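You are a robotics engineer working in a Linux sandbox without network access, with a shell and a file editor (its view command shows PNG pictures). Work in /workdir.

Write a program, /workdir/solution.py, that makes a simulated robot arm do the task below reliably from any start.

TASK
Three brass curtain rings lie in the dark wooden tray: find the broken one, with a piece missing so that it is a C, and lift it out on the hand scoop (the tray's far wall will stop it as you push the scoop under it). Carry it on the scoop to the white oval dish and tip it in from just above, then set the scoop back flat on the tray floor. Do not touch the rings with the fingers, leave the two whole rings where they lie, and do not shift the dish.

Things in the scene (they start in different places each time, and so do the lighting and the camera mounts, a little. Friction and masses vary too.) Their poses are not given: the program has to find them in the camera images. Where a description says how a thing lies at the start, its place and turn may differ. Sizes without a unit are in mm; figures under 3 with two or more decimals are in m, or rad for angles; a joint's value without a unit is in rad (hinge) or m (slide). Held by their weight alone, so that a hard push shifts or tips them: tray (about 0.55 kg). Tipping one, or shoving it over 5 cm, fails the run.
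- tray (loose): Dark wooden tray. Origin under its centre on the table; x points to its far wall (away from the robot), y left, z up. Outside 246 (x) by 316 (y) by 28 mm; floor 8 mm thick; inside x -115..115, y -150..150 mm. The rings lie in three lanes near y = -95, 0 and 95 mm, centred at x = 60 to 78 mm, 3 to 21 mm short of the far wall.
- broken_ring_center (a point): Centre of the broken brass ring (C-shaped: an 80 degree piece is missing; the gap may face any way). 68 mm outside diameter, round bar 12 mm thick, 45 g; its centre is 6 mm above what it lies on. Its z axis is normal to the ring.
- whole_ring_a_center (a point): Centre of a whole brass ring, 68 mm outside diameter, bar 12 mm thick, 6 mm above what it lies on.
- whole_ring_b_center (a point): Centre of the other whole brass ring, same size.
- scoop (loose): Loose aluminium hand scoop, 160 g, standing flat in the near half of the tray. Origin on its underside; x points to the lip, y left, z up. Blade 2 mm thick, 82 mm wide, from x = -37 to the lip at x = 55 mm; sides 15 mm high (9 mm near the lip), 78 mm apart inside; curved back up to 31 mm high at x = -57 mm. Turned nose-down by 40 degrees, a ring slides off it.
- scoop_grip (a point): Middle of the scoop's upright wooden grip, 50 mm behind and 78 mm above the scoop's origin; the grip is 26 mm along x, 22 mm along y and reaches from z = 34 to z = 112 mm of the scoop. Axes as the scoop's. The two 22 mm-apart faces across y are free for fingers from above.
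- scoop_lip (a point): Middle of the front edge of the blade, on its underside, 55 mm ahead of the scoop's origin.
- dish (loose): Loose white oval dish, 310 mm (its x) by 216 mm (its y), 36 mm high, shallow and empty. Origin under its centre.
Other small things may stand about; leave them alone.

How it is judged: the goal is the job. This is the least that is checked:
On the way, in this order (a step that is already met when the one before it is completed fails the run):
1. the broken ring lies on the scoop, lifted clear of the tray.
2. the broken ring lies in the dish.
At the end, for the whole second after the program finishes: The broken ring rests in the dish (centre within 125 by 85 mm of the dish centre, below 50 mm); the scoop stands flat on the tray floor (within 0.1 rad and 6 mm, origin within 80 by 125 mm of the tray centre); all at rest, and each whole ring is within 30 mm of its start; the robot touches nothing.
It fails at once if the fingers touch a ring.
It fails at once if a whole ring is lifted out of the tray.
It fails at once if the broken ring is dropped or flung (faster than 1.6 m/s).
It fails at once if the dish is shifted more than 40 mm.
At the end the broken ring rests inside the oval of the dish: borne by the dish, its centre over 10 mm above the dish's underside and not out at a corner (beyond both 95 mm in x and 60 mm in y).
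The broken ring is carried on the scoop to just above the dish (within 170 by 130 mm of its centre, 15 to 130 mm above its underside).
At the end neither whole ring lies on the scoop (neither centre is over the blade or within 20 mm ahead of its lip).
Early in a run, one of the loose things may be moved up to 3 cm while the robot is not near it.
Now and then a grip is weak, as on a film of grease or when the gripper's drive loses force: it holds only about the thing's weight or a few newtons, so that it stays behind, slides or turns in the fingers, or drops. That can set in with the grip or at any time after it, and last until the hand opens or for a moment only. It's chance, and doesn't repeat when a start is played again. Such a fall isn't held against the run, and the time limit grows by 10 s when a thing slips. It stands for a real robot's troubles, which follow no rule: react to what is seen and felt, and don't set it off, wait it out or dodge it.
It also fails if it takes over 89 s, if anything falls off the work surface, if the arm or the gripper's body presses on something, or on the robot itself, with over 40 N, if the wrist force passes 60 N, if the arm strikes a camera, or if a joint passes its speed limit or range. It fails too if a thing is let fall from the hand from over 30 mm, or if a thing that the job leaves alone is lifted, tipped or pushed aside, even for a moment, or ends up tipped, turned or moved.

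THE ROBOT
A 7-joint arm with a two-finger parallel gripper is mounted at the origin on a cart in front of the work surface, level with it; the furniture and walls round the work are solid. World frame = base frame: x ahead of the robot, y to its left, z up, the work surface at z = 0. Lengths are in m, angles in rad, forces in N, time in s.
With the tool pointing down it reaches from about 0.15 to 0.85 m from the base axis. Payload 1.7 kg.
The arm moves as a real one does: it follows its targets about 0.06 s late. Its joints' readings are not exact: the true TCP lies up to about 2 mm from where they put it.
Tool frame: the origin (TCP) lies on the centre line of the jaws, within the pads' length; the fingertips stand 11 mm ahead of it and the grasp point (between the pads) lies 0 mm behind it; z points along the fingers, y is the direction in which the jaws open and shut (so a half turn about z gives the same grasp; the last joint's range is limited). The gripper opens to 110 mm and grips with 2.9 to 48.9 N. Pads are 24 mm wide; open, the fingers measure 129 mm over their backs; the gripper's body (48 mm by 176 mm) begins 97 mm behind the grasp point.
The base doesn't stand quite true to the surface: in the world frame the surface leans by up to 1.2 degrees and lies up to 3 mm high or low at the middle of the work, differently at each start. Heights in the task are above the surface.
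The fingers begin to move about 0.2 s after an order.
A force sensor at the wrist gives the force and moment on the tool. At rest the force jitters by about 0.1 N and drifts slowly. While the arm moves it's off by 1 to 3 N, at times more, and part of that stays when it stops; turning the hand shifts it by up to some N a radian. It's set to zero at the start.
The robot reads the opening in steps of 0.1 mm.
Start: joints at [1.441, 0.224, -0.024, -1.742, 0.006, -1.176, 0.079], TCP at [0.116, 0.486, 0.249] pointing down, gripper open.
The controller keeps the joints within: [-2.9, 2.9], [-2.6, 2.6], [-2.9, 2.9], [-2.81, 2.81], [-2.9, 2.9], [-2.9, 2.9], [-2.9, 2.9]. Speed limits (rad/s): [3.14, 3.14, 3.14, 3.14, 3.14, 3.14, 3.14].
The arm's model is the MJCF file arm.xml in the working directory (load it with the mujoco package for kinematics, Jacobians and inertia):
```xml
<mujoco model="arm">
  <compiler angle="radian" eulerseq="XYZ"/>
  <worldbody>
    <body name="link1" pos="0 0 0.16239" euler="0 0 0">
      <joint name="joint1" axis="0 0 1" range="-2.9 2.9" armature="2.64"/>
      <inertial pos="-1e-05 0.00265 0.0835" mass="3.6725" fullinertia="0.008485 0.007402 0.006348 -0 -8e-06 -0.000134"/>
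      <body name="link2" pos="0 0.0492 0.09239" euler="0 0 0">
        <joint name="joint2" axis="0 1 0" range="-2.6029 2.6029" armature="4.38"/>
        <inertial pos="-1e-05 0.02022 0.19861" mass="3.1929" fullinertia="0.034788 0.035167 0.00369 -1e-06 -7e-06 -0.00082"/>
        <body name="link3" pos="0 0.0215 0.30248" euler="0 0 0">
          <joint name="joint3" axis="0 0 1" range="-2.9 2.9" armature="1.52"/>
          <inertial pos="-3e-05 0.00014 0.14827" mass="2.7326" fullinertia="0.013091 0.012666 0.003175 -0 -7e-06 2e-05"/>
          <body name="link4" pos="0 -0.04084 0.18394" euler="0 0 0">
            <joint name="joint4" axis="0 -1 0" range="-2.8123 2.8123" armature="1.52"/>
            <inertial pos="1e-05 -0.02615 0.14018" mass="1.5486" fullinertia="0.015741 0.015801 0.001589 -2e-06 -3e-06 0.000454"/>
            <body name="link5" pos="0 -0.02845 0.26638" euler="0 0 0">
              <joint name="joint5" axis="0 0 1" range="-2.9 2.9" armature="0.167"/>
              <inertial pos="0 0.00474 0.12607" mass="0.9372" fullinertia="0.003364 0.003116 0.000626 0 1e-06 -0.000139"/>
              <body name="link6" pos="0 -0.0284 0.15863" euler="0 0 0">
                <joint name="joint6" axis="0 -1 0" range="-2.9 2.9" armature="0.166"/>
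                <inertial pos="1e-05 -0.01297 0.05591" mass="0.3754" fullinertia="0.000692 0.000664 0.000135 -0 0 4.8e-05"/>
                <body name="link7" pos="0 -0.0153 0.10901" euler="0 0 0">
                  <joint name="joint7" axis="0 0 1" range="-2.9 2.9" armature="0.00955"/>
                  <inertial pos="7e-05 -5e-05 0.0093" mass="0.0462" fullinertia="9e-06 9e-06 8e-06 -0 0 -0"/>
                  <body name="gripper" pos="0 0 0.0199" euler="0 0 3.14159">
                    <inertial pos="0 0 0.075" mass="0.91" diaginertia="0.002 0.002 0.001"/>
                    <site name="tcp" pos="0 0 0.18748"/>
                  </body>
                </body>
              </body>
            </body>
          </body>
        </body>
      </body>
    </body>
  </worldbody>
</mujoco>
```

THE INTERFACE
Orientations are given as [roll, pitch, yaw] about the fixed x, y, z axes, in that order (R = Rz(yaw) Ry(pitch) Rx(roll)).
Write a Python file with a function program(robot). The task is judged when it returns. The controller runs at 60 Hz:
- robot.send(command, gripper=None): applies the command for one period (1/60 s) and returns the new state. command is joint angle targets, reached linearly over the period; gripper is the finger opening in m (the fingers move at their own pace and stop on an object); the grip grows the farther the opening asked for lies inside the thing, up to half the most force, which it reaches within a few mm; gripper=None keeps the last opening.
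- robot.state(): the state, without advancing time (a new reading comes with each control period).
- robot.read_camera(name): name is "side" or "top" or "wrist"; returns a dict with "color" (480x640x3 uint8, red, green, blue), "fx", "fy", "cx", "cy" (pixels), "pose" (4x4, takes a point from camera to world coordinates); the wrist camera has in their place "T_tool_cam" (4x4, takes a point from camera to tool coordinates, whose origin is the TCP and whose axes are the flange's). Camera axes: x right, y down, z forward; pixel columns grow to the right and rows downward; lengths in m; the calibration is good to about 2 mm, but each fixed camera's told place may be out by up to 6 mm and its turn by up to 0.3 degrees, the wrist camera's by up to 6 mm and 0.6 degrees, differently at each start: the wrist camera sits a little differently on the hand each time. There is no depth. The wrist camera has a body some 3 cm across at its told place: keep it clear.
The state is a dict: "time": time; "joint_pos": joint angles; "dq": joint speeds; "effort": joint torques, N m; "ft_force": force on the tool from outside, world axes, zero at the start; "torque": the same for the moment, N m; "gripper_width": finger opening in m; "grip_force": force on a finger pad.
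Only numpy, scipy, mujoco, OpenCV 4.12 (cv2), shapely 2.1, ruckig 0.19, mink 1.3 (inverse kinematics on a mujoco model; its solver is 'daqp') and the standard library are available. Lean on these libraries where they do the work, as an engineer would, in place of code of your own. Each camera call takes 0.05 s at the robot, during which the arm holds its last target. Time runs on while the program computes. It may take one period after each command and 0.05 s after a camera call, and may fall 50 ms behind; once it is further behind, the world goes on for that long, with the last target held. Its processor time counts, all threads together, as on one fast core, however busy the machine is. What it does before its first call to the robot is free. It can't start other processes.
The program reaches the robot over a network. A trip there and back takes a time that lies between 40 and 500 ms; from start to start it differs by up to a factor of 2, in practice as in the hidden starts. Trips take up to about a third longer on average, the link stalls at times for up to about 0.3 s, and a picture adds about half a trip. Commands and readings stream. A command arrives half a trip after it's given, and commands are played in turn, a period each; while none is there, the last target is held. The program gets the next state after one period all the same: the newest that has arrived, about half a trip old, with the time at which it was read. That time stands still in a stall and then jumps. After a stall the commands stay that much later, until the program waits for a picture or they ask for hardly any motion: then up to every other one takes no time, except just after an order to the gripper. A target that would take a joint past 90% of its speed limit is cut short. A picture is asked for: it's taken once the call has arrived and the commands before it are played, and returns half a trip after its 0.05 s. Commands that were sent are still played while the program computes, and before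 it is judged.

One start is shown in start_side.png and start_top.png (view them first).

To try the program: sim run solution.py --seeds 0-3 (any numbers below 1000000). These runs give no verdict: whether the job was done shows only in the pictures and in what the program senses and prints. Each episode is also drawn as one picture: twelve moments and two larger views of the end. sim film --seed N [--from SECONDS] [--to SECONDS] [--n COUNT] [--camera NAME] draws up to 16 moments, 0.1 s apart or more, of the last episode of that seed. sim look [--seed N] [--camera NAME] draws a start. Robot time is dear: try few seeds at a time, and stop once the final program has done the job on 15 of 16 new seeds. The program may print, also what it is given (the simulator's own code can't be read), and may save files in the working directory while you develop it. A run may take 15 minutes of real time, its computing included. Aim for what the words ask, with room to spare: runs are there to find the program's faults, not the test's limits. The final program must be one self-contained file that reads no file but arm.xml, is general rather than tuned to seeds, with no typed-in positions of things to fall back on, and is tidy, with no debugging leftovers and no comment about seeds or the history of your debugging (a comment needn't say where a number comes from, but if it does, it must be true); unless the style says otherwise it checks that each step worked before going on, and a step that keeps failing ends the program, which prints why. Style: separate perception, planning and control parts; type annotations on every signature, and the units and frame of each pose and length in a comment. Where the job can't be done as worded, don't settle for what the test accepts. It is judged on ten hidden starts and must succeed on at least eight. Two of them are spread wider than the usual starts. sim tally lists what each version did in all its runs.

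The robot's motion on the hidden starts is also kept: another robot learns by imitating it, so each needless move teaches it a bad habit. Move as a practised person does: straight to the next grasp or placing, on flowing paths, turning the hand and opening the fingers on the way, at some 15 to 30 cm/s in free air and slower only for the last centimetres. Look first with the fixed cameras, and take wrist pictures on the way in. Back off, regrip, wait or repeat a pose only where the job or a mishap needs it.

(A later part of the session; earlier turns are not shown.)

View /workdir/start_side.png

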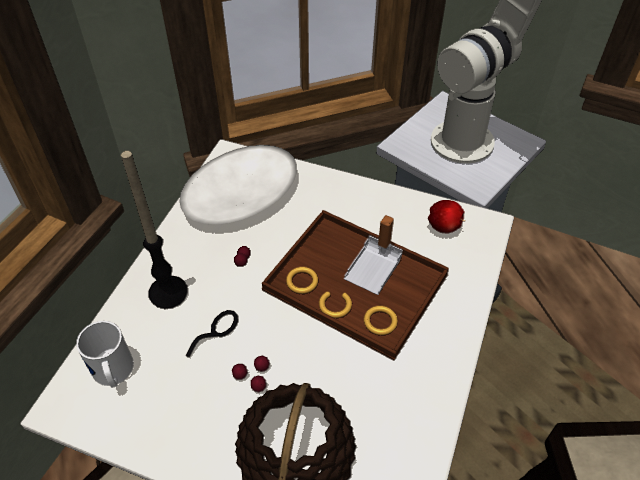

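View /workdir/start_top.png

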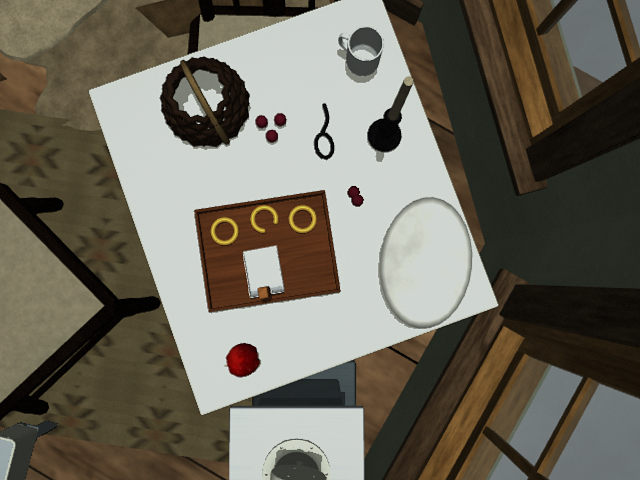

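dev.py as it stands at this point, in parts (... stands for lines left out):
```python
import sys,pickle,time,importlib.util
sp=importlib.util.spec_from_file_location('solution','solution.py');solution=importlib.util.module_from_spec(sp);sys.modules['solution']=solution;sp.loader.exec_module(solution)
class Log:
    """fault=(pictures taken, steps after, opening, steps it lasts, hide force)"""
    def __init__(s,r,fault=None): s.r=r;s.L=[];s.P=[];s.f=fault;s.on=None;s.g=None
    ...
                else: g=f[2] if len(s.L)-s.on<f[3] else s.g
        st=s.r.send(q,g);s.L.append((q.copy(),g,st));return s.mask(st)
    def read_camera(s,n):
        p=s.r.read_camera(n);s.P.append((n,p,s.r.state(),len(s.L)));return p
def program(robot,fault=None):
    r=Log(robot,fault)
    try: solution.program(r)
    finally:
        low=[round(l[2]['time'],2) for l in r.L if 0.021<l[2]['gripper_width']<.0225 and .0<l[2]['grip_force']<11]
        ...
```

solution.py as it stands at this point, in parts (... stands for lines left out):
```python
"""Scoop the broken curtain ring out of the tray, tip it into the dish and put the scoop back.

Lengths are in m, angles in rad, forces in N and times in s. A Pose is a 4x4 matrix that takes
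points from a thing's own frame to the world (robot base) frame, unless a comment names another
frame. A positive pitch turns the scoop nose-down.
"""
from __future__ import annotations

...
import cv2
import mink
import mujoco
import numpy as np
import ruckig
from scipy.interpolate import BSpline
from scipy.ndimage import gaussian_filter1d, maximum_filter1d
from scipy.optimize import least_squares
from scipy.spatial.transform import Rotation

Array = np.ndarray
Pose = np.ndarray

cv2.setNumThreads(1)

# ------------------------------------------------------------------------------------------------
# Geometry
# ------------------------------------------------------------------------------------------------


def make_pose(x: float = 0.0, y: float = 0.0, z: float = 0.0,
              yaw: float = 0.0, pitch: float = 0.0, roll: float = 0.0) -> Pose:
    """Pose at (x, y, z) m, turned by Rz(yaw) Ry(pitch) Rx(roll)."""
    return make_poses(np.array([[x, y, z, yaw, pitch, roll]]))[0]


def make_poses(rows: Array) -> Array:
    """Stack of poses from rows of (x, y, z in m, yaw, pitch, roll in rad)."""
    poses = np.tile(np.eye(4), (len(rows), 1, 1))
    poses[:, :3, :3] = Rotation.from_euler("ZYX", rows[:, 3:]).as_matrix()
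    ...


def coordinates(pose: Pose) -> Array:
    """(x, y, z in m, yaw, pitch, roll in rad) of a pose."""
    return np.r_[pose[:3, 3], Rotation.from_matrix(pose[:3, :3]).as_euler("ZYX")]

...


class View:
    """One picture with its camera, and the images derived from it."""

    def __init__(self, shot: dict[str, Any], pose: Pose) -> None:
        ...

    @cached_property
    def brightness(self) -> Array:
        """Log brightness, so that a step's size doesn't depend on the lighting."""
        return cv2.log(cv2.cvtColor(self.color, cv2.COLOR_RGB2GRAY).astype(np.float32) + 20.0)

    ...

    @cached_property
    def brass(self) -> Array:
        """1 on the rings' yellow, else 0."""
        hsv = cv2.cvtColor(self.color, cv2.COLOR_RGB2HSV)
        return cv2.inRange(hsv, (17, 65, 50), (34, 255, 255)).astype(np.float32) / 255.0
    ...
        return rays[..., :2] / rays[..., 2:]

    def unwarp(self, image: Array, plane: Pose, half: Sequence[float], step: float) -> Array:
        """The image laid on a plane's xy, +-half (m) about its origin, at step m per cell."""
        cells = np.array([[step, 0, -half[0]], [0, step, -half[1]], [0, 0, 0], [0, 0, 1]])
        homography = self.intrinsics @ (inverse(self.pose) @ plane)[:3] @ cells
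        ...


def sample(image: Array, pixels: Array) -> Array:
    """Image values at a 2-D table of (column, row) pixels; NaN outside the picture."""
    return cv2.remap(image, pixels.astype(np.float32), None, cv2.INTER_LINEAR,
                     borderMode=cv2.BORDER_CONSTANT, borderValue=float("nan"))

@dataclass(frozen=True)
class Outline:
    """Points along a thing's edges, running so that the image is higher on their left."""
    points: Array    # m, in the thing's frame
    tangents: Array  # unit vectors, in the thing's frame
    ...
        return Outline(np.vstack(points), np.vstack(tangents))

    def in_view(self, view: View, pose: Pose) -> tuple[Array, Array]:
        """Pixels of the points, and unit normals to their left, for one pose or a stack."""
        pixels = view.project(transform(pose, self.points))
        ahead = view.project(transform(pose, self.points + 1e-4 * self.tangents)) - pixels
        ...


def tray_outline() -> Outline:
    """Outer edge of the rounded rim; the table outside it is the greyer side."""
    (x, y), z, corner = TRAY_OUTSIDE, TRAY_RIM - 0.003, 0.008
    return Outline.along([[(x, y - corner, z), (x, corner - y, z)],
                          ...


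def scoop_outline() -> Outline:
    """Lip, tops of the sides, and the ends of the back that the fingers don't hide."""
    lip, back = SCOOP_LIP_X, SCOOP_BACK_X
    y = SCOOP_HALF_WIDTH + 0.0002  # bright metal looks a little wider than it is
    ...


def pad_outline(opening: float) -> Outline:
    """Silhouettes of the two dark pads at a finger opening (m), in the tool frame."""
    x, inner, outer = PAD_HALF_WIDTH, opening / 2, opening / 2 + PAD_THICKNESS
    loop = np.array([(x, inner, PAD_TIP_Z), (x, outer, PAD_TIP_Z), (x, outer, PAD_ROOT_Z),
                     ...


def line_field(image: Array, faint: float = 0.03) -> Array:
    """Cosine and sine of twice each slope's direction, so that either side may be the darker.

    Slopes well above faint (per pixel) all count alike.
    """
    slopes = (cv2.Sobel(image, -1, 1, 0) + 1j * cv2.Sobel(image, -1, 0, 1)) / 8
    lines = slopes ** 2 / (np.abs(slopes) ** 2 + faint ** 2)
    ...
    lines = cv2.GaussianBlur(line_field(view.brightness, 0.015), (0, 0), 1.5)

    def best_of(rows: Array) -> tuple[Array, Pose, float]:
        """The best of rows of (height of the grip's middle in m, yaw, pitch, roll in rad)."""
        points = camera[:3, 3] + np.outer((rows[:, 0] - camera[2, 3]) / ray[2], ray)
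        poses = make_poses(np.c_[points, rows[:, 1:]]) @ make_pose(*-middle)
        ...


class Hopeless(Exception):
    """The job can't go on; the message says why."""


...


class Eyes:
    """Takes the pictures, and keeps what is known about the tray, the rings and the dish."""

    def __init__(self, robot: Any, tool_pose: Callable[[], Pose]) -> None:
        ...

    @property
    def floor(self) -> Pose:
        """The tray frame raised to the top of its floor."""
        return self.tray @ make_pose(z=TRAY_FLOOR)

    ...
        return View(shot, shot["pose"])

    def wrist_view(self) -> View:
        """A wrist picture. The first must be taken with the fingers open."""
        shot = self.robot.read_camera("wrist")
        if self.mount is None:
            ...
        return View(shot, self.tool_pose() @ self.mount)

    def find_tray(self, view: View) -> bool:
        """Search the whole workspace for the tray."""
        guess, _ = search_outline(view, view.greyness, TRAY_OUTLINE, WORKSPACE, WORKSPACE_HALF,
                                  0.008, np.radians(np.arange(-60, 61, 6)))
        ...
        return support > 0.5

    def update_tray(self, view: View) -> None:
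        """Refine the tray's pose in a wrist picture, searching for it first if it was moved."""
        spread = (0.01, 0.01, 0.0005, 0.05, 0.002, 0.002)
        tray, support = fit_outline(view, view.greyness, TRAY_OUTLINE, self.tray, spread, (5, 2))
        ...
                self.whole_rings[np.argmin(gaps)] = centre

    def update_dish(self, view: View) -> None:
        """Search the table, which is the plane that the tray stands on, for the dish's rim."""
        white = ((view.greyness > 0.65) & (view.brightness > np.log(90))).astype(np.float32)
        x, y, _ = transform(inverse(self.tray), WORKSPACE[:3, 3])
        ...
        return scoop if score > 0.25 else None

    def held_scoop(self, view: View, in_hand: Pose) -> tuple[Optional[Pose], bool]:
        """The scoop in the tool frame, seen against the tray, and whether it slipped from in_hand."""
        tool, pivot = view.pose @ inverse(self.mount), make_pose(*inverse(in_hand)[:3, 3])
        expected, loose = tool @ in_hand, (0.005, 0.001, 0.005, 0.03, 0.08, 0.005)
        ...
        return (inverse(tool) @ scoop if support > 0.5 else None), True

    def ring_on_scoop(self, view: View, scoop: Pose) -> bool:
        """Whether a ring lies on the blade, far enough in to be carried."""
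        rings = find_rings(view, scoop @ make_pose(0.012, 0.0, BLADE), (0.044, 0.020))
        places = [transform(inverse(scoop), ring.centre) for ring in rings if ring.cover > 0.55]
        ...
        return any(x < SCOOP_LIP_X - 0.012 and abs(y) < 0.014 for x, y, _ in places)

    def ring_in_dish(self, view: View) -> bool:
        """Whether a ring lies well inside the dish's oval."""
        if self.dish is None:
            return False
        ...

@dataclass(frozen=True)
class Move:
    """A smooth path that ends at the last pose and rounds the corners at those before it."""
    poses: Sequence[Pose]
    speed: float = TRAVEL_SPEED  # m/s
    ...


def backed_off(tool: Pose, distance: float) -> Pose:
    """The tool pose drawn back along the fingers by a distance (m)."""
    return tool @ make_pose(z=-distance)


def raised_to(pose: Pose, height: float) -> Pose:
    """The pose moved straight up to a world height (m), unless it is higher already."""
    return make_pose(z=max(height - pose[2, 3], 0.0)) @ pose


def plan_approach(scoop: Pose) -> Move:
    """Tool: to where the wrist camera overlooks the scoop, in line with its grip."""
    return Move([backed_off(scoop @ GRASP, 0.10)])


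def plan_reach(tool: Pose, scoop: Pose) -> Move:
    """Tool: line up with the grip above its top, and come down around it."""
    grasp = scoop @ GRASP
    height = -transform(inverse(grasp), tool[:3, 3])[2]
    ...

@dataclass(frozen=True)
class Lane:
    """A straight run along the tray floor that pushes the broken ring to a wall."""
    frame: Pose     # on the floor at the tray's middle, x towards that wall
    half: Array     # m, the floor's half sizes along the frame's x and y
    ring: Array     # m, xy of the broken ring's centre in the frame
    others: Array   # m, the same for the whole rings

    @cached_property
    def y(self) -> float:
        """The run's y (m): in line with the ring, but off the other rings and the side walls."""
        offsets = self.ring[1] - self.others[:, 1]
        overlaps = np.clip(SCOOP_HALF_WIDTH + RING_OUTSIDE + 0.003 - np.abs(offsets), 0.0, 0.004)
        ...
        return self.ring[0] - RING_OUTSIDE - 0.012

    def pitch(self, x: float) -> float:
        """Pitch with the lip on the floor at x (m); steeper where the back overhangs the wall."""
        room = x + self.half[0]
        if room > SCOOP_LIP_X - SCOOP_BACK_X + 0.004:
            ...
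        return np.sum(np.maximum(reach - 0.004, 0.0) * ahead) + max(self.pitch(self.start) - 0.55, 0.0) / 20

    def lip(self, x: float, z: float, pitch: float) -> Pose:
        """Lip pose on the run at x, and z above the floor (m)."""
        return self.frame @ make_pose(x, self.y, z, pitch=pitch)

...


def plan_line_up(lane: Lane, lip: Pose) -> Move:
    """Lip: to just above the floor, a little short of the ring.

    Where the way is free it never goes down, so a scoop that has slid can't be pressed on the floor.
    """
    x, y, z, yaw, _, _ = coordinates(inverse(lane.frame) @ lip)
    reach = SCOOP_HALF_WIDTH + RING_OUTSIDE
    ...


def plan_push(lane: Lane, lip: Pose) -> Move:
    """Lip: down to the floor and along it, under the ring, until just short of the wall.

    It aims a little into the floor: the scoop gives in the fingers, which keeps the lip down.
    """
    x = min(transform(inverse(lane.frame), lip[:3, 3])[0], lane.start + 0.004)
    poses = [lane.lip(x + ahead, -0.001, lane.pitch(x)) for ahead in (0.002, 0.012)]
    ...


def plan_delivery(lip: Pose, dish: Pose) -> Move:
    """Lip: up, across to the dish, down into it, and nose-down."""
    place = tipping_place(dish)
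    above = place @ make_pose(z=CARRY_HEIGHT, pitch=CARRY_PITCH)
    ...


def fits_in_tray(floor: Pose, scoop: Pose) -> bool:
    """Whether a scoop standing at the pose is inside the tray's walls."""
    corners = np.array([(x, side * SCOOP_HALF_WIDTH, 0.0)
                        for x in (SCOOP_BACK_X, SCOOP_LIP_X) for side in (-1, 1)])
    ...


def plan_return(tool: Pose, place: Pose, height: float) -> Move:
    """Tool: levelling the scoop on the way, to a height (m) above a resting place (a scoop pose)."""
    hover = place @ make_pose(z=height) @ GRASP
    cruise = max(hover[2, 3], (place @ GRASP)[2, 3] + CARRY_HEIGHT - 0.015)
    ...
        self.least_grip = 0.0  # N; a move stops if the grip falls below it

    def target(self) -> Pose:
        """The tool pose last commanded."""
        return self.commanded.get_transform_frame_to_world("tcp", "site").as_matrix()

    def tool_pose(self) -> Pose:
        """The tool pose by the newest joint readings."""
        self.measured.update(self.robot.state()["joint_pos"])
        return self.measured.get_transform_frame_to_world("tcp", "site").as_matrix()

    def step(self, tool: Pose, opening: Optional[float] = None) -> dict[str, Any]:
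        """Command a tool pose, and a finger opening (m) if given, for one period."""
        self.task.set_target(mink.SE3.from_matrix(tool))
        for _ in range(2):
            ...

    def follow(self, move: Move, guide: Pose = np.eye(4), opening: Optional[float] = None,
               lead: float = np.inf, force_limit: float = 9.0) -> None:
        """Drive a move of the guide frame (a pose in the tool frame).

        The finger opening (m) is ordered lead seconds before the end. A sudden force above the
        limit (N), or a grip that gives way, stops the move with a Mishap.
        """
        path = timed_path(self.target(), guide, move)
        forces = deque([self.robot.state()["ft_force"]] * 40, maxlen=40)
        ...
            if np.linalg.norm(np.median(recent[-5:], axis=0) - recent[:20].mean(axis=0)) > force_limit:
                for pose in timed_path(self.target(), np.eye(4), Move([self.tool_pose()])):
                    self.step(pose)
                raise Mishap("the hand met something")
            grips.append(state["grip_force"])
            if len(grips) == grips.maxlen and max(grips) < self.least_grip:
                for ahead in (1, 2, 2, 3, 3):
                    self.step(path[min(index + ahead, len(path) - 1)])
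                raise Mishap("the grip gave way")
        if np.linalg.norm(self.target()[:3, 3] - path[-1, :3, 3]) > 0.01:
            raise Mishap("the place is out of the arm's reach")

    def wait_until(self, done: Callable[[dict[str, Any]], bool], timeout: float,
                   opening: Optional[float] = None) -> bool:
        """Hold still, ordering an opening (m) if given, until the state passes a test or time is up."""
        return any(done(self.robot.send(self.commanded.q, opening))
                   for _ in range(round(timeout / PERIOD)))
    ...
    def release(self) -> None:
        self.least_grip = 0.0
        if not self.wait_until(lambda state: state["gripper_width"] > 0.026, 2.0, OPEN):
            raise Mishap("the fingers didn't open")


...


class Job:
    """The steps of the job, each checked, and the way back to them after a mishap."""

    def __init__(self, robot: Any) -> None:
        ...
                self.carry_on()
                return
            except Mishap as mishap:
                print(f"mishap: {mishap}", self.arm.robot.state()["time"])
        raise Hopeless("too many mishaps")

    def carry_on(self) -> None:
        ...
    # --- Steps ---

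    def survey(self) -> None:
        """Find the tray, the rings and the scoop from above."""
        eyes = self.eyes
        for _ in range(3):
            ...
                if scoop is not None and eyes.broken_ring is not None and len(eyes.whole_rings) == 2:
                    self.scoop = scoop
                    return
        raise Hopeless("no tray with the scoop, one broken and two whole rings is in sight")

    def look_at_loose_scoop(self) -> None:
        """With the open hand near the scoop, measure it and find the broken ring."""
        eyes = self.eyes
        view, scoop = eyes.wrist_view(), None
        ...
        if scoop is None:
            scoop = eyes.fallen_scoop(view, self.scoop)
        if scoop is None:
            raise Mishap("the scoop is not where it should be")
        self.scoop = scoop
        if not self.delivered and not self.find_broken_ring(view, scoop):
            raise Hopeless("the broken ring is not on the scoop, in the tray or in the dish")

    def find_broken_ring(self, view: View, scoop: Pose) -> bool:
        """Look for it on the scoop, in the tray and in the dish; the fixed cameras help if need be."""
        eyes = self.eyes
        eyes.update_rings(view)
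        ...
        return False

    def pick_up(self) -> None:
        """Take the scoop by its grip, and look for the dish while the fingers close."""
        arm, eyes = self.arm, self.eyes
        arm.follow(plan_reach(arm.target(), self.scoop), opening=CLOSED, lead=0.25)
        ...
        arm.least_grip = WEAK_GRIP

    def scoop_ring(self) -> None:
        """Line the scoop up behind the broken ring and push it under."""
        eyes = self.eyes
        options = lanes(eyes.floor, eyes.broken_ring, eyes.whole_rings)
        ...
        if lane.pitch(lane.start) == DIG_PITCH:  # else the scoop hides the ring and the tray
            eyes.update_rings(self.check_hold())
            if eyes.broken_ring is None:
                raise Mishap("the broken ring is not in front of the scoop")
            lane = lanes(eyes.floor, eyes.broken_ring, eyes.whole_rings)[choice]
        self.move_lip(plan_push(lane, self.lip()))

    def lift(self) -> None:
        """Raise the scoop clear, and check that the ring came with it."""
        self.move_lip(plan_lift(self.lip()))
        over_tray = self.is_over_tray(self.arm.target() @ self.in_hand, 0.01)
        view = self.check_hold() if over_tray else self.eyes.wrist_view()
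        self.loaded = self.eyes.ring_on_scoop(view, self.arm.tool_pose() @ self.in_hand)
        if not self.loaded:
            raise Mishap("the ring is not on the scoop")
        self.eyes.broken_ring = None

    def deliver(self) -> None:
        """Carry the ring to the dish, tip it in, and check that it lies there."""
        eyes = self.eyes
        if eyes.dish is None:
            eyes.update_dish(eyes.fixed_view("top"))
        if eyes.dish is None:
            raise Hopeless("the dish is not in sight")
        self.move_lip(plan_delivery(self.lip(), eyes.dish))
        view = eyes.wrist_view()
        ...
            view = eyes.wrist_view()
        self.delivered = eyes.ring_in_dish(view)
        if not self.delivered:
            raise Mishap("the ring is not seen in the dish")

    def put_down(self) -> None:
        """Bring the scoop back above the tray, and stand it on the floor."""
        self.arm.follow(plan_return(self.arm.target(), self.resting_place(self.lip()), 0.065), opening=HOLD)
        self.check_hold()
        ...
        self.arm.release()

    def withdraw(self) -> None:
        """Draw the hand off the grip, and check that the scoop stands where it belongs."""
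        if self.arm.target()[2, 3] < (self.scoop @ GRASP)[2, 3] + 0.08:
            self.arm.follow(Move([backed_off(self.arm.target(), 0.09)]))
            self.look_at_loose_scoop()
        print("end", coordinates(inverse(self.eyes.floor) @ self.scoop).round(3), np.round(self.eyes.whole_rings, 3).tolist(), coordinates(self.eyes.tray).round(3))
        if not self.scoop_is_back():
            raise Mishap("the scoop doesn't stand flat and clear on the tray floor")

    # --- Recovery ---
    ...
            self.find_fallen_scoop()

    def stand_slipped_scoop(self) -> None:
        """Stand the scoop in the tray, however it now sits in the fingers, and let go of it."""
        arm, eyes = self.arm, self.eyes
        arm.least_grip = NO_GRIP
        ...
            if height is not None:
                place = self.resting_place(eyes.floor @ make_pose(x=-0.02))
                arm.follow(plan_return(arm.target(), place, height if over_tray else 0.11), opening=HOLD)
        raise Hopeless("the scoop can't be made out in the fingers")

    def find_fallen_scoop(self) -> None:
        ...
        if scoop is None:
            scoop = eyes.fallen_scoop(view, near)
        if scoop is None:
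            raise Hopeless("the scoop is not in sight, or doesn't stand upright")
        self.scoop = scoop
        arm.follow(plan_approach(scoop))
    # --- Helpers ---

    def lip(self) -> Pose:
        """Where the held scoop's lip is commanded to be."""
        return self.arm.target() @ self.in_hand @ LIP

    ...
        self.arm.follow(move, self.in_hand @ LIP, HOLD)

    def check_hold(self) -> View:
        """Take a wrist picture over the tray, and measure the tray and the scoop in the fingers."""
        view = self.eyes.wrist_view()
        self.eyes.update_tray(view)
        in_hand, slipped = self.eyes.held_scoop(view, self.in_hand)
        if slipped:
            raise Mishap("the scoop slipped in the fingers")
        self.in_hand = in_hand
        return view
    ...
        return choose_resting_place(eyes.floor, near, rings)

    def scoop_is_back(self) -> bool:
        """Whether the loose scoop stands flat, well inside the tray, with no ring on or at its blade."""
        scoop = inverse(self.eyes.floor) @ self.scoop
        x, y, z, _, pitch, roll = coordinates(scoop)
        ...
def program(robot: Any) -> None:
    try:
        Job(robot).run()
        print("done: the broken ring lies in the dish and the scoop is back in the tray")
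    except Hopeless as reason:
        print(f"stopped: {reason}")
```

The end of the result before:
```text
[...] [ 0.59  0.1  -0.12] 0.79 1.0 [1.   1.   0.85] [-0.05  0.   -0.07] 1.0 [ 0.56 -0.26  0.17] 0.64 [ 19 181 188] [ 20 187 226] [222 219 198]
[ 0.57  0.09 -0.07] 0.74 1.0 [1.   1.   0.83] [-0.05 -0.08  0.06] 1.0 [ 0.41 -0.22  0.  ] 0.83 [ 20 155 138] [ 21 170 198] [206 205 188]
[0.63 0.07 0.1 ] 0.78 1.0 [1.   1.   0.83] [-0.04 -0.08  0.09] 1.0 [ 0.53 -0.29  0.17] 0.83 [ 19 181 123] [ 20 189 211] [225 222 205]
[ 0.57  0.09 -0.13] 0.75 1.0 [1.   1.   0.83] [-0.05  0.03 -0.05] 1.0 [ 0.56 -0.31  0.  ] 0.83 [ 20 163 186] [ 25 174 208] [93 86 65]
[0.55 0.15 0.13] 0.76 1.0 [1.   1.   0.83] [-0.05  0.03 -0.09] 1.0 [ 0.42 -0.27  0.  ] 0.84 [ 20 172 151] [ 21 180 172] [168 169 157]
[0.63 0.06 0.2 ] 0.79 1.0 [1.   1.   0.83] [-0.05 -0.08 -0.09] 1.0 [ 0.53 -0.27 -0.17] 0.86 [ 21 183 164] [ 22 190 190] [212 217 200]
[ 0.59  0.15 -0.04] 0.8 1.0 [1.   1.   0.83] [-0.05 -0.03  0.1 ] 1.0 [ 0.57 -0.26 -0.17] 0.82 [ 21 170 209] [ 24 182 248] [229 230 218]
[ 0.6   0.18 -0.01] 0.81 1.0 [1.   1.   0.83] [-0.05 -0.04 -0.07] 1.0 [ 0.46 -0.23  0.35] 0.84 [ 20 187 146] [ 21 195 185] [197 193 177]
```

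```bash
cd /workdir; cat > solution.py <<'E'
"""Scoop the broken curtain ring out of the tray, tip it into the dish and put the scoop back.

Lengths are in m, angles in rad, forces in N and times in s. A Pose is a 4x4 matrix that takes
points from a thing's own frame to the world (robot base) frame, unless a comment names another
frame. A positive pitch turns the scoop nose-down.
"""
from __future__ import annotations

from collections import deque
from dataclasses import dataclass
from functools import cached_property
from typing import Any, Callable, Optional, Sequence

import cv2
import mink
import mujoco
import numpy as np
import ruckig
from scipy.interpolate import BSpline
from scipy.ndimage import gaussian_filter1d, maximum_filter1d
from scipy.optimize import least_squares
from scipy.spatial.transform import Rotation

Array = np.ndarray
Pose = np.ndarray

cv2.setNumThreads(1)


class Mishap(Exception):
    """A step didn't work, but may when tried again; the message says what happened."""


class Hopeless(Exception):
    """The job can't go on; the message says why."""


# --------------------------------------------------------------------------------------------------
# Geometry
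# --------------------------------------------------------------------------------------------------


def make_poses(rows: Array) -> Array:
    """Stack of poses from rows of (x, y, z in m, yaw, pitch, roll in rad)."""
    poses = np.tile(np.eye(4), (len(rows), 1, 1))
    poses[:, :3, :3] = Rotation.from_euler("ZYX", rows[:, 3:]).as_matrix()
    poses[:, :3, 3] = rows[:, :3]
    return poses


def make_pose(x: float = 0.0, y: float = 0.0, z: float = 0.0,
              yaw: float = 0.0, pitch: float = 0.0, roll: float = 0.0) -> Pose:
    """Pose at (x, y, z) m, turned by Rz(yaw) Ry(pitch) Rx(roll)."""
    return make_poses(np.array([[x, y, z, yaw, pitch, roll]]))[0]


def coordinates(pose: Pose) -> Array:
    """(x, y, z in m, yaw, pitch, roll in rad) of a pose."""
    return np.r_[pose[:3, 3], Rotation.from_matrix(pose[:3, :3]).as_euler("ZYX")]


def inverse(pose: Pose) -> Pose:
    """The parent frame's pose in the thing's own frame."""
    return np.linalg.inv(pose)


def transform(pose: Pose, points: Array) -> Array:
    """Points (m) taken from a thing's own frame to its parent frame, by one pose or a stack."""
    origin = pose[:, None, :3, 3] if pose.ndim > 2 else pose[:3, 3]
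    return points @ np.swapaxes(pose[..., :3, :3], -1, -2) + origin


def box_corners(low: Sequence[float], high: Sequence[float]) -> Array:
    """The eight corners (m) of a box between two opposite ones, in their frame."""
    return np.array(np.meshgrid(*zip(low, high))).reshape(3, -1).T


IDENTITY = np.eye(4)

# Sizes of the things, in m, each in its own frame.
TRAY_OUTSIDE = (0.123, 0.158)   # half sizes along x and y
TRAY_INSIDE = (0.115, 0.150)
TRAY_FLOOR = 0.008              # height of the floor's top
TRAY_RIM = 0.028
RING_RADIUS = 0.028             # to the middle of the bar
RING_BAR = 0.006                # radius of the bar
RING_OUTSIDE = RING_RADIUS + RING_BAR
DISH_AXES = (0.155, 0.108)      # half axes of the rim
DISH_RIM = 0.036
SCOOP_LIP_X = 0.055
SCOOP_HEEL_X = -0.037
SCOOP_BACK_X = -0.057
SCOOP_HALF_WIDTH = 0.041
SCOOP_GRIP_X = -0.050
SCOOP_GRIP_FOOT = 0.034
SCOOP_GRIP_TOP = 0.112
BLADE = 0.002                   # thickness
LIP = make_pose(x=SCOOP_LIP_X)  # the lip frame in the scoop frame

# A finger pad, in m in the tool frame, as it shows in wrist pictures.
PAD_HALF_WIDTH = 0.011
PAD_TIP_Z = 0.011
PAD_ROOT_Z = -0.047
PAD_THICKNESS = 0.003

# --------------------------------------------------------------------------------------------------
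# Perception
# --------------------------------------------------------------------------------------------------

WORKSPACE = make_pose(x=0.5)   # middle of the area that is searched, in front of the robot
WORKSPACE_HALF = (0.44, 0.64)  # m, its half sizes along the world's x and y
EDGE_STEP = 0.12               # least step in greyness or log brightness that counts as an edge


class View:
    """One picture with its camera, and the images derived from it."""

    def __init__(self, shot: dict[str, Any], pose: Pose) -> None:
        self.color: Array = shot["color"]
        self.pose = pose  # the camera in the frame that points are given in, as a rule the world
        self.intrinsics = np.array([[shot["fx"], 0.0, shot["cx"]],
                                    [0.0, shot["fy"], shot["cy"]], [0.0, 0.0, 1.0]])

    @cached_property
    def brightness(self) -> Array:
        """Log brightness, so that a step's size doesn't depend on the lighting."""
        return cv2.log(cv2.cvtColor(self.color, cv2.COLOR_RGB2GRAY).astype(np.float32) + 20.0)

    @cached_property
    def greyness(self) -> Array:
        """Near 1 on white and on aluminium, in shade too, and near 0.4 on wood and brass."""
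        red, _, blue = cv2.split(self.color.astype(np.float32))
        return np.minimum(blue / (red + 10.0), 1.0)

    @cached_property
    def hsv(self) -> Array:
        return cv2.cvtColor(self.color, cv2.COLOR_RGB2HSV)

    @cached_property
    def brass(self) -> Array:
        """1 on the rings' yellow, else 0."""
        return cv2.inRange(self.hsv, (17, 65, 50), (36, 255, 255)).astype(np.float32) / 255.0

    def project(self, points: Array) -> Array:
        """Pixels (column, row) of points (m, world frame)."""
        rays = transform(inverse(self.pose), points) @ self.intrinsics.T
        return rays[..., :2] / rays[..., 2:]

    def unwarp(self, image: Array, plane: Pose, half: Sequence[float], step: float) -> Array:
        """The image laid on a plane's xy, +-half (m) about its origin, at step m per cell."""
        cells = np.array([[step, 0, -half[0]], [0, step, -half[1]], [0, 0, 0], [0, 0, 1]])
        homography = self.intrinsics @ (inverse(self.pose) @ plane)[:3] @ cells
        size = (round(2 * half[0] / step) + 1, round(2 * half[1] / step) + 1)
        return cv2.warpPerspective(image, homography, size, borderMode=cv2.BORDER_REPLICATE,
                                   flags=cv2.INTER_LINEAR | cv2.WARP_INVERSE_MAP)


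def sample(image: Array, pixels: Array) -> Array:
    """Image values at a 2-D table of (column, row) pixels; NaN outside the picture."""
    return cv2.remap(image, pixels.astype(np.float32), None, cv2.INTER_LINEAR,
                     borderMode=cv2.BORDER_CONSTANT, borderValue=(np.nan,) * 4)


def line_field(image: Array, faint: float = 0.03) -> Array:
    """Cosine and sine of twice each slope's direction, so that either side may be the darker.

    Slopes well above faint (per pixel) all count alike.
    """
    slopes = (cv2.Sobel(image, -1, 1, 0) + 1j * cv2.Sobel(image, -1, 0, 1)) / 8
    lines = slopes ** 2 / (np.abs(slopes) ** 2 + faint ** 2)
    return np.dstack([lines.real, lines.imag]).astype(np.float32)


@dataclass(frozen=True)
class Outline:
    """Points along a thing's edges, running so that the image is higher on their left."""
    points: Array    # m, in the thing's frame
    tangents: Array  # unit vectors, in the thing's frame

    @staticmethod
    def along(lines: Sequence[Sequence[Sequence[float]]], spacing: float) -> Outline:
        """Outline sampled about every spacing (m) along polylines (m, in the thing's frame)."""
        points, tangents = [], []
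        for line in map(np.array, lines):
            for start, span in zip(line[:-1], np.diff(line, axis=0)):
                length = np.linalg.norm(span)
                count = max(1, round(length / spacing))
                points.append(start + np.outer((np.arange(count) + 0.5) / count, span))
                tangents.append(np.tile(span / length, (count, 1)))
        return Outline(np.vstack(points), np.vstack(tangents))

    def in_view(self, view: View, pose: Pose) -> tuple[Array, Array]:
        """Pixels of the points, and unit normals to their left, for one pose or a stack."""
        pixels = view.project(transform(pose, self.points))
        ahead = view.project(transform(pose, self.points + 1e-4 * self.tangents)) - pixels
        normals = ahead[..., ::-1] * (1.0, -1.0)
        return pixels, normals / np.linalg.norm(normals, axis=-1, keepdims=True)


def tray_outline() -> Outline:
    """Outer edge of the rounded rim; the table outside it is the greyer side."""
    (x, y), z, corner = TRAY_OUTSIDE, TRAY_RIM - 0.003, 0.008
    return Outline.along([[(x, y - corner, z), (x, corner - y, z)],
                          [(x - corner, -y, z), (corner - x, -y, z)],
                          [(-x, corner - y, z), (-x, y - corner, z)],
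                          [(corner - x, y, z), (x - corner, y, z)]], 0.008)


def scoop_outline() -> Outline:
    """Lip, tops of the sides, and the ends of the back that the fingers don't hide."""
    lip, back = SCOOP_LIP_X, SCOOP_BACK_X
    y = SCOOP_HALF_WIDTH + 0.0002  # bright metal looks a little wider than it is
    return Outline.along([[(lip, 0.004 - y, BLADE), (lip, y - 0.004, BLADE)],
                          [(0.040, y, 0.015), (-0.035, y, 0.015)],
                          [(back, y - 0.002, 0.031), (back, 0.026, 0.031)],
                          [(back, -0.026, 0.031), (back, 0.002 - y, 0.031)],
                          [(-0.035, -y, 0.015), (0.040, -y, 0.015)]], 0.003)


def dish_outline() -> Outline:
    """The dark line just inside the edge of the rim."""
    angles = np.linspace(0.0, 2 * np.pi, 121)
    oval = np.c_[np.cos(angles), np.sin(angles)] * np.subtract(DISH_AXES, 0.003)
    return Outline.along([np.c_[oval, np.full_like(angles, DISH_RIM)]], 0.01)


def pad_outline(opening: float) -> Outline:
    """Silhouettes of the two dark pads at a finger opening (m), in the tool frame."""
    x, inner, outer = PAD_HALF_WIDTH, opening / 2, opening / 2 + PAD_THICKNESS
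    loop = np.array([(x, inner, PAD_TIP_Z), (x, outer, PAD_TIP_Z), (x, outer, PAD_ROOT_Z),
                     (-x, outer, PAD_ROOT_Z), (-x, inner, PAD_ROOT_Z), (-x, inner, PAD_TIP_Z),
                     (x, inner, PAD_TIP_Z)])
    return Outline.along([loop, loop[::-1] * (1, -1, 1)], 0.0015)


TRAY_OUTLINE = tray_outline()
SCOOP_OUTLINE = scoop_outline()
DISH_OUTLINE = dish_outline()


def search_outline(view: View, image: Array, outline: Outline, plane: Pose, half: Sequence[float],
                   step: float, yaws: Array, inside: Optional[Array] = None) -> tuple[Pose, float]:
    """Best pose, and its score up to 1, of a thing standing on a plane's xy.

    It tries every step (m) within +-half (m) of the plane's origin, at each of the yaws (rad).
    If a mask is given as inside, the thing's middle must lie on it.
    """
    level = plane @ make_pose(z=outline.points[:, 2].mean())
    margin = int(np.linalg.norm(outline.points[:, :2], axis=1).max() / step) + 2
    extent = np.add(half, margin * step)
    lines = cv2.GaussianBlur(line_field(view.unwarp(image, level, extent, step)), (0, 0), 0.7)
    allowed = None
    if inside is not None:
        mask = (view.unwarp(inside, level, extent, step) > 0.5).astype(np.uint8)
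        allowed = cv2.erode(mask, np.ones((margin // 2,) * 2))[margin:-margin, margin:-margin]
    best, best_score = plane, -np.inf
    for yaw in yaws:
        turn = make_pose(yaw=yaw)[:2, :2]
        cells = np.rint(outline.points[:, :2] @ turn.T / step).astype(int) + margin
        doubled = -(outline.tangents[:, :2] @ turn.T @ (1, 1j)) ** 2 / len(cells)
        template = np.zeros((2 * margin + 1, 2 * margin + 1, 2), np.float32)
        np.add.at(template, (cells[:, 1], cells[:, 0]), np.c_[doubled.real, doubled.imag])
        _, score, _, cell = cv2.minMaxLoc(cv2.matchTemplate(lines, template, cv2.TM_CCORR), allowed)
        if score > best_score:
            x, y = np.multiply(cell, step) - half
            best, best_score = plane @ make_pose(x, y, yaw=yaw), score
    return best, best_score


def rank_poses(view: View, image: Array, outline: Outline, poses: Array) -> Array:
    """A stack of poses, sorted so that those whose outline lies close to edges come first."""
    pixels, normals = outline.in_view(view, poses)
    steps = sample(image, pixels + 3 * normals) - sample(image, pixels - 3 * normals)
    return poses[np.argsort(-np.clip(np.nan_to_num(steps) / (2 * EDGE_STEP), -1, 1).mean(axis=1))]


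def fit_outline(view: View, image: Array, outline: Outline, guess: Pose, spread: Sequence[float],
                reaches: Sequence[int], pivot: Pose = IDENTITY) -> tuple[Pose, float]:
    """Pose that lays the outline on the image's edges, and the share of it that lies on one.

    spread says how far the guess may be out (x, y, z in m, yaw, pitch, roll in rad, about the
    pivot, a pose in the thing's frame). Each round looks its reach, in pixels, to both sides.
    """
    before, after = guess @ pivot, inverse(pivot)

    def pose_at(offset: Array) -> Pose:
        return before @ make_pose(*(offset * spread)) @ after

    def misses(offset: Array) -> Array:
        found = view.project(transform(pose_at(offset), outline.points[strong]))
        return np.sum((found - edges[strong]) * normals[strong], axis=1)

    def costs(offset: Array) -> Array:
        scaled = misses(offset) / max(0.7, reach / 4)
        return np.r_[np.sign(scaled) * np.sqrt(np.log1p(scaled ** 2)), offset]

    estimate = np.zeros(6)
    for reach in reaches:
        pixels, normals = outline.in_view(view, pose_at(estimate))
        shifts = np.arange(-reach - 2.0, reach + 2.25, 0.5)
        profiles = sample(image, pixels[:, None] + shifts[:, None] * normals[:, None])
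        visible = ~np.isnan(profiles).any(axis=1)
        steps, shifts = np.nan_to_num(profiles[:, 4:] - profiles[:, :-4]), shifts[2:-2]
        peaks = np.argmax((steps / (1 + 0.5 * (shifts / reach) ** 2))[:, 2:-2], axis=1) + 2
        window = peaks[:, None] + np.arange(-2, 3)
        weights = np.maximum(np.take_along_axis(steps, window, axis=1), 1e-6) ** 2
        edges = pixels + normals * np.average(shifts[window], 1, weights)[:, None]
        strong = visible & (weights[:, 2] > EDGE_STEP ** 2)
        estimate = least_squares(costs, estimate, method="lm", ftol=1e-3).x
    return pose_at(estimate), np.sum(np.abs(misses(estimate)) < 1.5) / max(visible.sum(), 20)


def calibrate_mount(shot: dict[str, Any], opening: float) -> Pose:
    """The wrist camera in the tool frame, corrected by where the pads show at an opening (m)."""
    told = shot["T_tool_cam"]
    view, outline = View(shot, told), pad_outline(opening)
    shifts = np.mgrid[-5:6, -5:6, -1:2].reshape(3, -1).T * (0.0018, 0.0018, 0.004)
    guesses = make_poses(np.c_[shifts, np.zeros_like(shifts)])
    guess = rank_poses(view, view.brightness, outline, guesses)[0]
    pads, support = fit_outline(view, view.brightness, outline, guess,
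                                (0.004, 0.004, 0.004, 0.008, 0.003, 0.003), (4, 2), told)
    return inverse(pads) @ told if support > 0.5 else told


@dataclass(frozen=True)
class Ring:
    centre: Array  # m, world frame
    cover: float   # share of the circle in the picture that is brass


def find_rings(view: View, surface: Pose, half: Sequence[float]) -> list[Ring]:
    """Up to three rings on a surface's xy, with centres within +-half (m) of its origin."""
    step, margin = 0.002, 22
    level = surface @ make_pose(z=RING_BAR)
    radii = np.hypot(*np.mgrid[-margin:margin + 1, -margin:margin + 1]) * step
    bar = np.abs(radii - RING_RADIUS) < 0.8 * RING_BAR
    beside = (np.abs(radii - RING_RADIUS) > 1.2 * RING_BAR) & (radii < margin * step)
    template = (bar / bar.sum() - beside / beside.sum()).astype(np.float32)
    flat = view.unwarp(view.brass, level, np.add(half, margin * step), step)
    scores = cv2.matchTemplate(flat, template, cv2.TM_CCORR)
    angles = np.linspace(0.0, 2 * np.pi, 72, endpoint=False)
    spokes = np.c_[np.cos(angles), np.sin(angles), np.zeros_like(angles)]
    across = RING_RADIUS + np.linspace(-1.7, 1.7, 21) * RING_BAR
    rings = []
    for _ in range(3):
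        _, score, _, cell = cv2.minMaxLoc(scores)
        if score < 0.42:
            break
        cv2.circle(scores, cell, round(1.5 * RING_RADIUS / step), 0.0, -1)
        centre = np.r_[np.multiply(cell, step) - half, 0.0]
        for _ in range(2):
            points = transform(level, centre + spokes[:, None] * across[:, None])
            brass = sample(view.brass, view.project(points))
            seen = ~np.isnan(brass).any(axis=1)
            solid = seen & (brass.mean(axis=1) > 0.3)
            bulge = brass[solid] @ across / brass[solid].sum(axis=1) - RING_RADIUS
            centre[:2] += np.linalg.lstsq(spokes[solid, :2], bulge, rcond=0.1)[0]
        if solid.mean() > 0.4:
            rings.append(Ring(transform(level, centre), solid[seen].mean()))
    return rings


def find_grip_blobs(view: View, tray: Pose) -> list[Array]:
    """Contours (pixels) of patches of wood outside the tray, about the size of the scoop's grip."""
    wood = cv2.inRange(view.hsv, (8, 80, 30), (17, 255, 255))
    x, y = np.add(TRAY_OUTSIDE, 0.003)
    pixels = view.project(transform(tray, box_corners((-x, -y, 0.0), (x, y, TRAY_RIM))))
    cv2.fillConvexPoly(wood, cv2.convexHull(np.rint(pixels).astype(np.int32)), 0)
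    wood = cv2.morphologyEx(wood, cv2.MORPH_OPEN, np.ones((5, 5), np.uint8))
    contours, _ = cv2.findContours(wood, cv2.RETR_EXTERNAL, cv2.CHAIN_APPROX_SIMPLE)
    return [blob[:, 0].astype(float) for blob in contours if 300 < cv2.contourArea(blob) < 6000]


def locate_by_grip(view: View, blob: Array, level: Pose) -> tuple[Pose, float]:
    """Pose, and score up to 1, of a scoop whose grip shows as a blob (a contour in pixels).

    It may be tilted, and headed up to a right angle off level, a pose on the table.
    """
    grip = box_corners((SCOOP_GRIP_X - 0.012, -0.010, SCOOP_GRIP_FOOT),
                       (SCOOP_GRIP_X + 0.012, 0.010, SCOOP_GRIP_TOP))
    blade = box_corners((SCOOP_HEEL_X, -SCOOP_HALF_WIDTH, 0.0), (SCOOP_LIP_X, SCOOP_HALF_WIDTH, BLADE))
    angles = np.linspace(0.0, 2 * np.pi, 12, endpoint=False)
    directions = np.array([np.cos(angles), np.sin(angles)])
    extents, to_middle = (blob @ directions).max(axis=0), np.linalg.pinv(directions)
    camera = inverse(level) @ view.pose
    ray = camera[:3, :3] @ np.linalg.solve(view.intrinsics, np.r_[extents @ to_middle, 1.0])
    lines = cv2.GaussianBlur(line_field(view.brightness, 0.015), (0, 0), 1.5)

    def best_of(rows: Array) -> tuple[Array, Pose, float]:
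        """The best of rows of (height of the grip's middle in m, yaw, pitch, roll in rad)."""
        middles = camera[:3, 3] + np.outer((rows[:, 0] - camera[2, 3]) / ray[2], ray)
        poses = make_poses(np.c_[middles, rows[:, 1:]]) @ make_pose(*-grip.mean(axis=0))
        lowest = transform(poses, blade)[..., 2].min(axis=1)
        poses = level @ poses
        errors = (view.project(transform(poses, grip)) @ directions).max(axis=1) - extents
        errors -= errors @ to_middle @ directions
        unsupported = np.abs(lowest - np.clip(lowest, -0.002, 0.024))
        misfit = 0.04 * np.sqrt(np.mean(errors ** 2, axis=1)) + 30 * unsupported
        likely = np.argsort(misfit)[:3000]
        pixels, normals = SCOOP_OUTLINE.in_view(view, poses[likely])
        doubled = np.stack([2 * normals[..., 0] ** 2 - 1, 2 * normals.prod(axis=-1)], axis=-1)
        scores = np.nansum(sample(lines, pixels) * doubled, axis=-1).mean(axis=1) - misfit[likely]
        best = likely[np.argmax(scores)]
        return rows[best], poses[best], scores.max()

    wide = np.mgrid[0.06:0.115:0.01, -1.6:1.61:0.1, -0.6:0.61:0.1, -0.6:0.61:0.1].reshape(4, -1).T
    close = np.mgrid[-3:4, -3:4, -3:4, -3:4].reshape(4, -1).T * (0.003, 0.03, 0.03, 0.03)
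    _, pose, score = best_of(best_of(wide)[0] + close)
    return pose, score


class Eyes:
    """Takes the pictures, and keeps what is known about the tray, the rings and the dish."""

    def __init__(self, robot: Any, tool_pose: Callable[[], Pose]) -> None:
        self.robot, self.tool_pose = robot, tool_pose
        self.mount: Optional[Pose] = None         # the wrist camera in the tool frame
        self.tray: Pose = IDENTITY
        self.tray_levelled = False                # whether its height and lean have been measured
        self.dish: Optional[Pose] = None
        self.whole_rings = np.zeros((2, 2))       # centres, m, xy in the tray frame
        self.broken_ring: Optional[Array] = None  # likewise; None unless last seen in the tray

    @property
    def floor(self) -> Pose:
        """The tray frame raised to the top of its floor."""
        return self.tray @ make_pose(z=TRAY_FLOOR)

    def fixed_view(self, name: str) -> View:
        """A picture from the top or the side camera."""
        shot = self.robot.read_camera(name)
        return View(shot, shot["pose"])

    def wrist_view(self) -> View:
        """A wrist picture. The first must be taken with the fingers open."""
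        shot = self.robot.read_camera("wrist")
        if self.mount is None:
            self.mount = calibrate_mount(shot, self.robot.state()["gripper_width"])
        return View(shot, self.tool_pose() @ self.mount)

    def find_tray(self, view: View) -> bool:
        """Search the whole workspace for the tray."""
        guess, _ = search_outline(view, view.greyness, TRAY_OUTLINE, WORKSPACE, WORKSPACE_HALF,
                                  0.008, np.radians(np.arange(-60, 61, 6)))
        self.tray, support = fit_outline(view, view.greyness, TRAY_OUTLINE, guess,
                                         (0.01, 0.01, 1e-4, 0.1, 1e-4, 1e-4), (5, 2))
        return support > 0.45

    def update_tray(self, view: View) -> None:
        """Refine the tray's pose in a wrist picture, searching for it first if it was moved."""
        spread = (0.01, 0.01, 0.0005, 0.05, 0.002, 0.002)
        tray, support = fit_outline(view, view.greyness, TRAY_OUTLINE, self.tray, spread, (5, 2))
        if not self.tray_levelled:
            spread, support = (0.01, 0.01, 0.005, 0.05, 0.012, 0.012), 0.0
        if support < 0.6:
            guess, _ = search_outline(view, view.greyness, TRAY_OUTLINE, self.tray, (0.05, 0.05),
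                                      0.005, np.radians(np.arange(-15, 16, 3)))
            found = fit_outline(view, view.greyness, TRAY_OUTLINE, guess, spread, (12, 5, 2))
            if found[1] > support + 0.15:
                tray, support = found
        if support > 0.35:
            self.tray, self.tray_levelled = tray, True

    def rings_in_tray(self, view: View) -> list[tuple[Array, float]]:
        """Centre (m, xy in the tray frame) and cover of each ring, the least covered first."""
        rings = find_rings(view, self.floor, np.subtract(TRAY_INSIDE, RING_RADIUS - 0.004))
        return [(transform(inverse(self.tray), ring.centre)[:2], ring.cover)
                for ring in sorted(rings, key=lambda ring: ring.cover)]

    def sort_rings(self, view: View) -> bool:
        """Tell the broken ring from the whole ones, in a picture that shows all three unhidden."""
        rings = self.rings_in_tray(view)
        if len(rings) < 3 or rings[1][1] - rings[0][1] < 0.06:
            return False
        self.broken_ring, self.whole_rings = rings[0][0], np.array([rings[1][0], rings[2][0]])
        return True

    def update_rings(self, view: View) -> None:
        """Follow the rings in the tray: the one that isn't where a whole one was is the broken."""
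        self.broken_ring = None
        for centre, cover in self.rings_in_tray(view):
            gaps = np.linalg.norm(self.whole_rings - centre, axis=1)
            if gaps.min() > 0.045:
                self.broken_ring = centre
            elif cover > 0.9:
                self.whole_rings[np.argmin(gaps)] = centre

    def update_dish(self, view: View) -> None:
        """Search the table, which is the plane that the tray stands on, for the dish's rim."""
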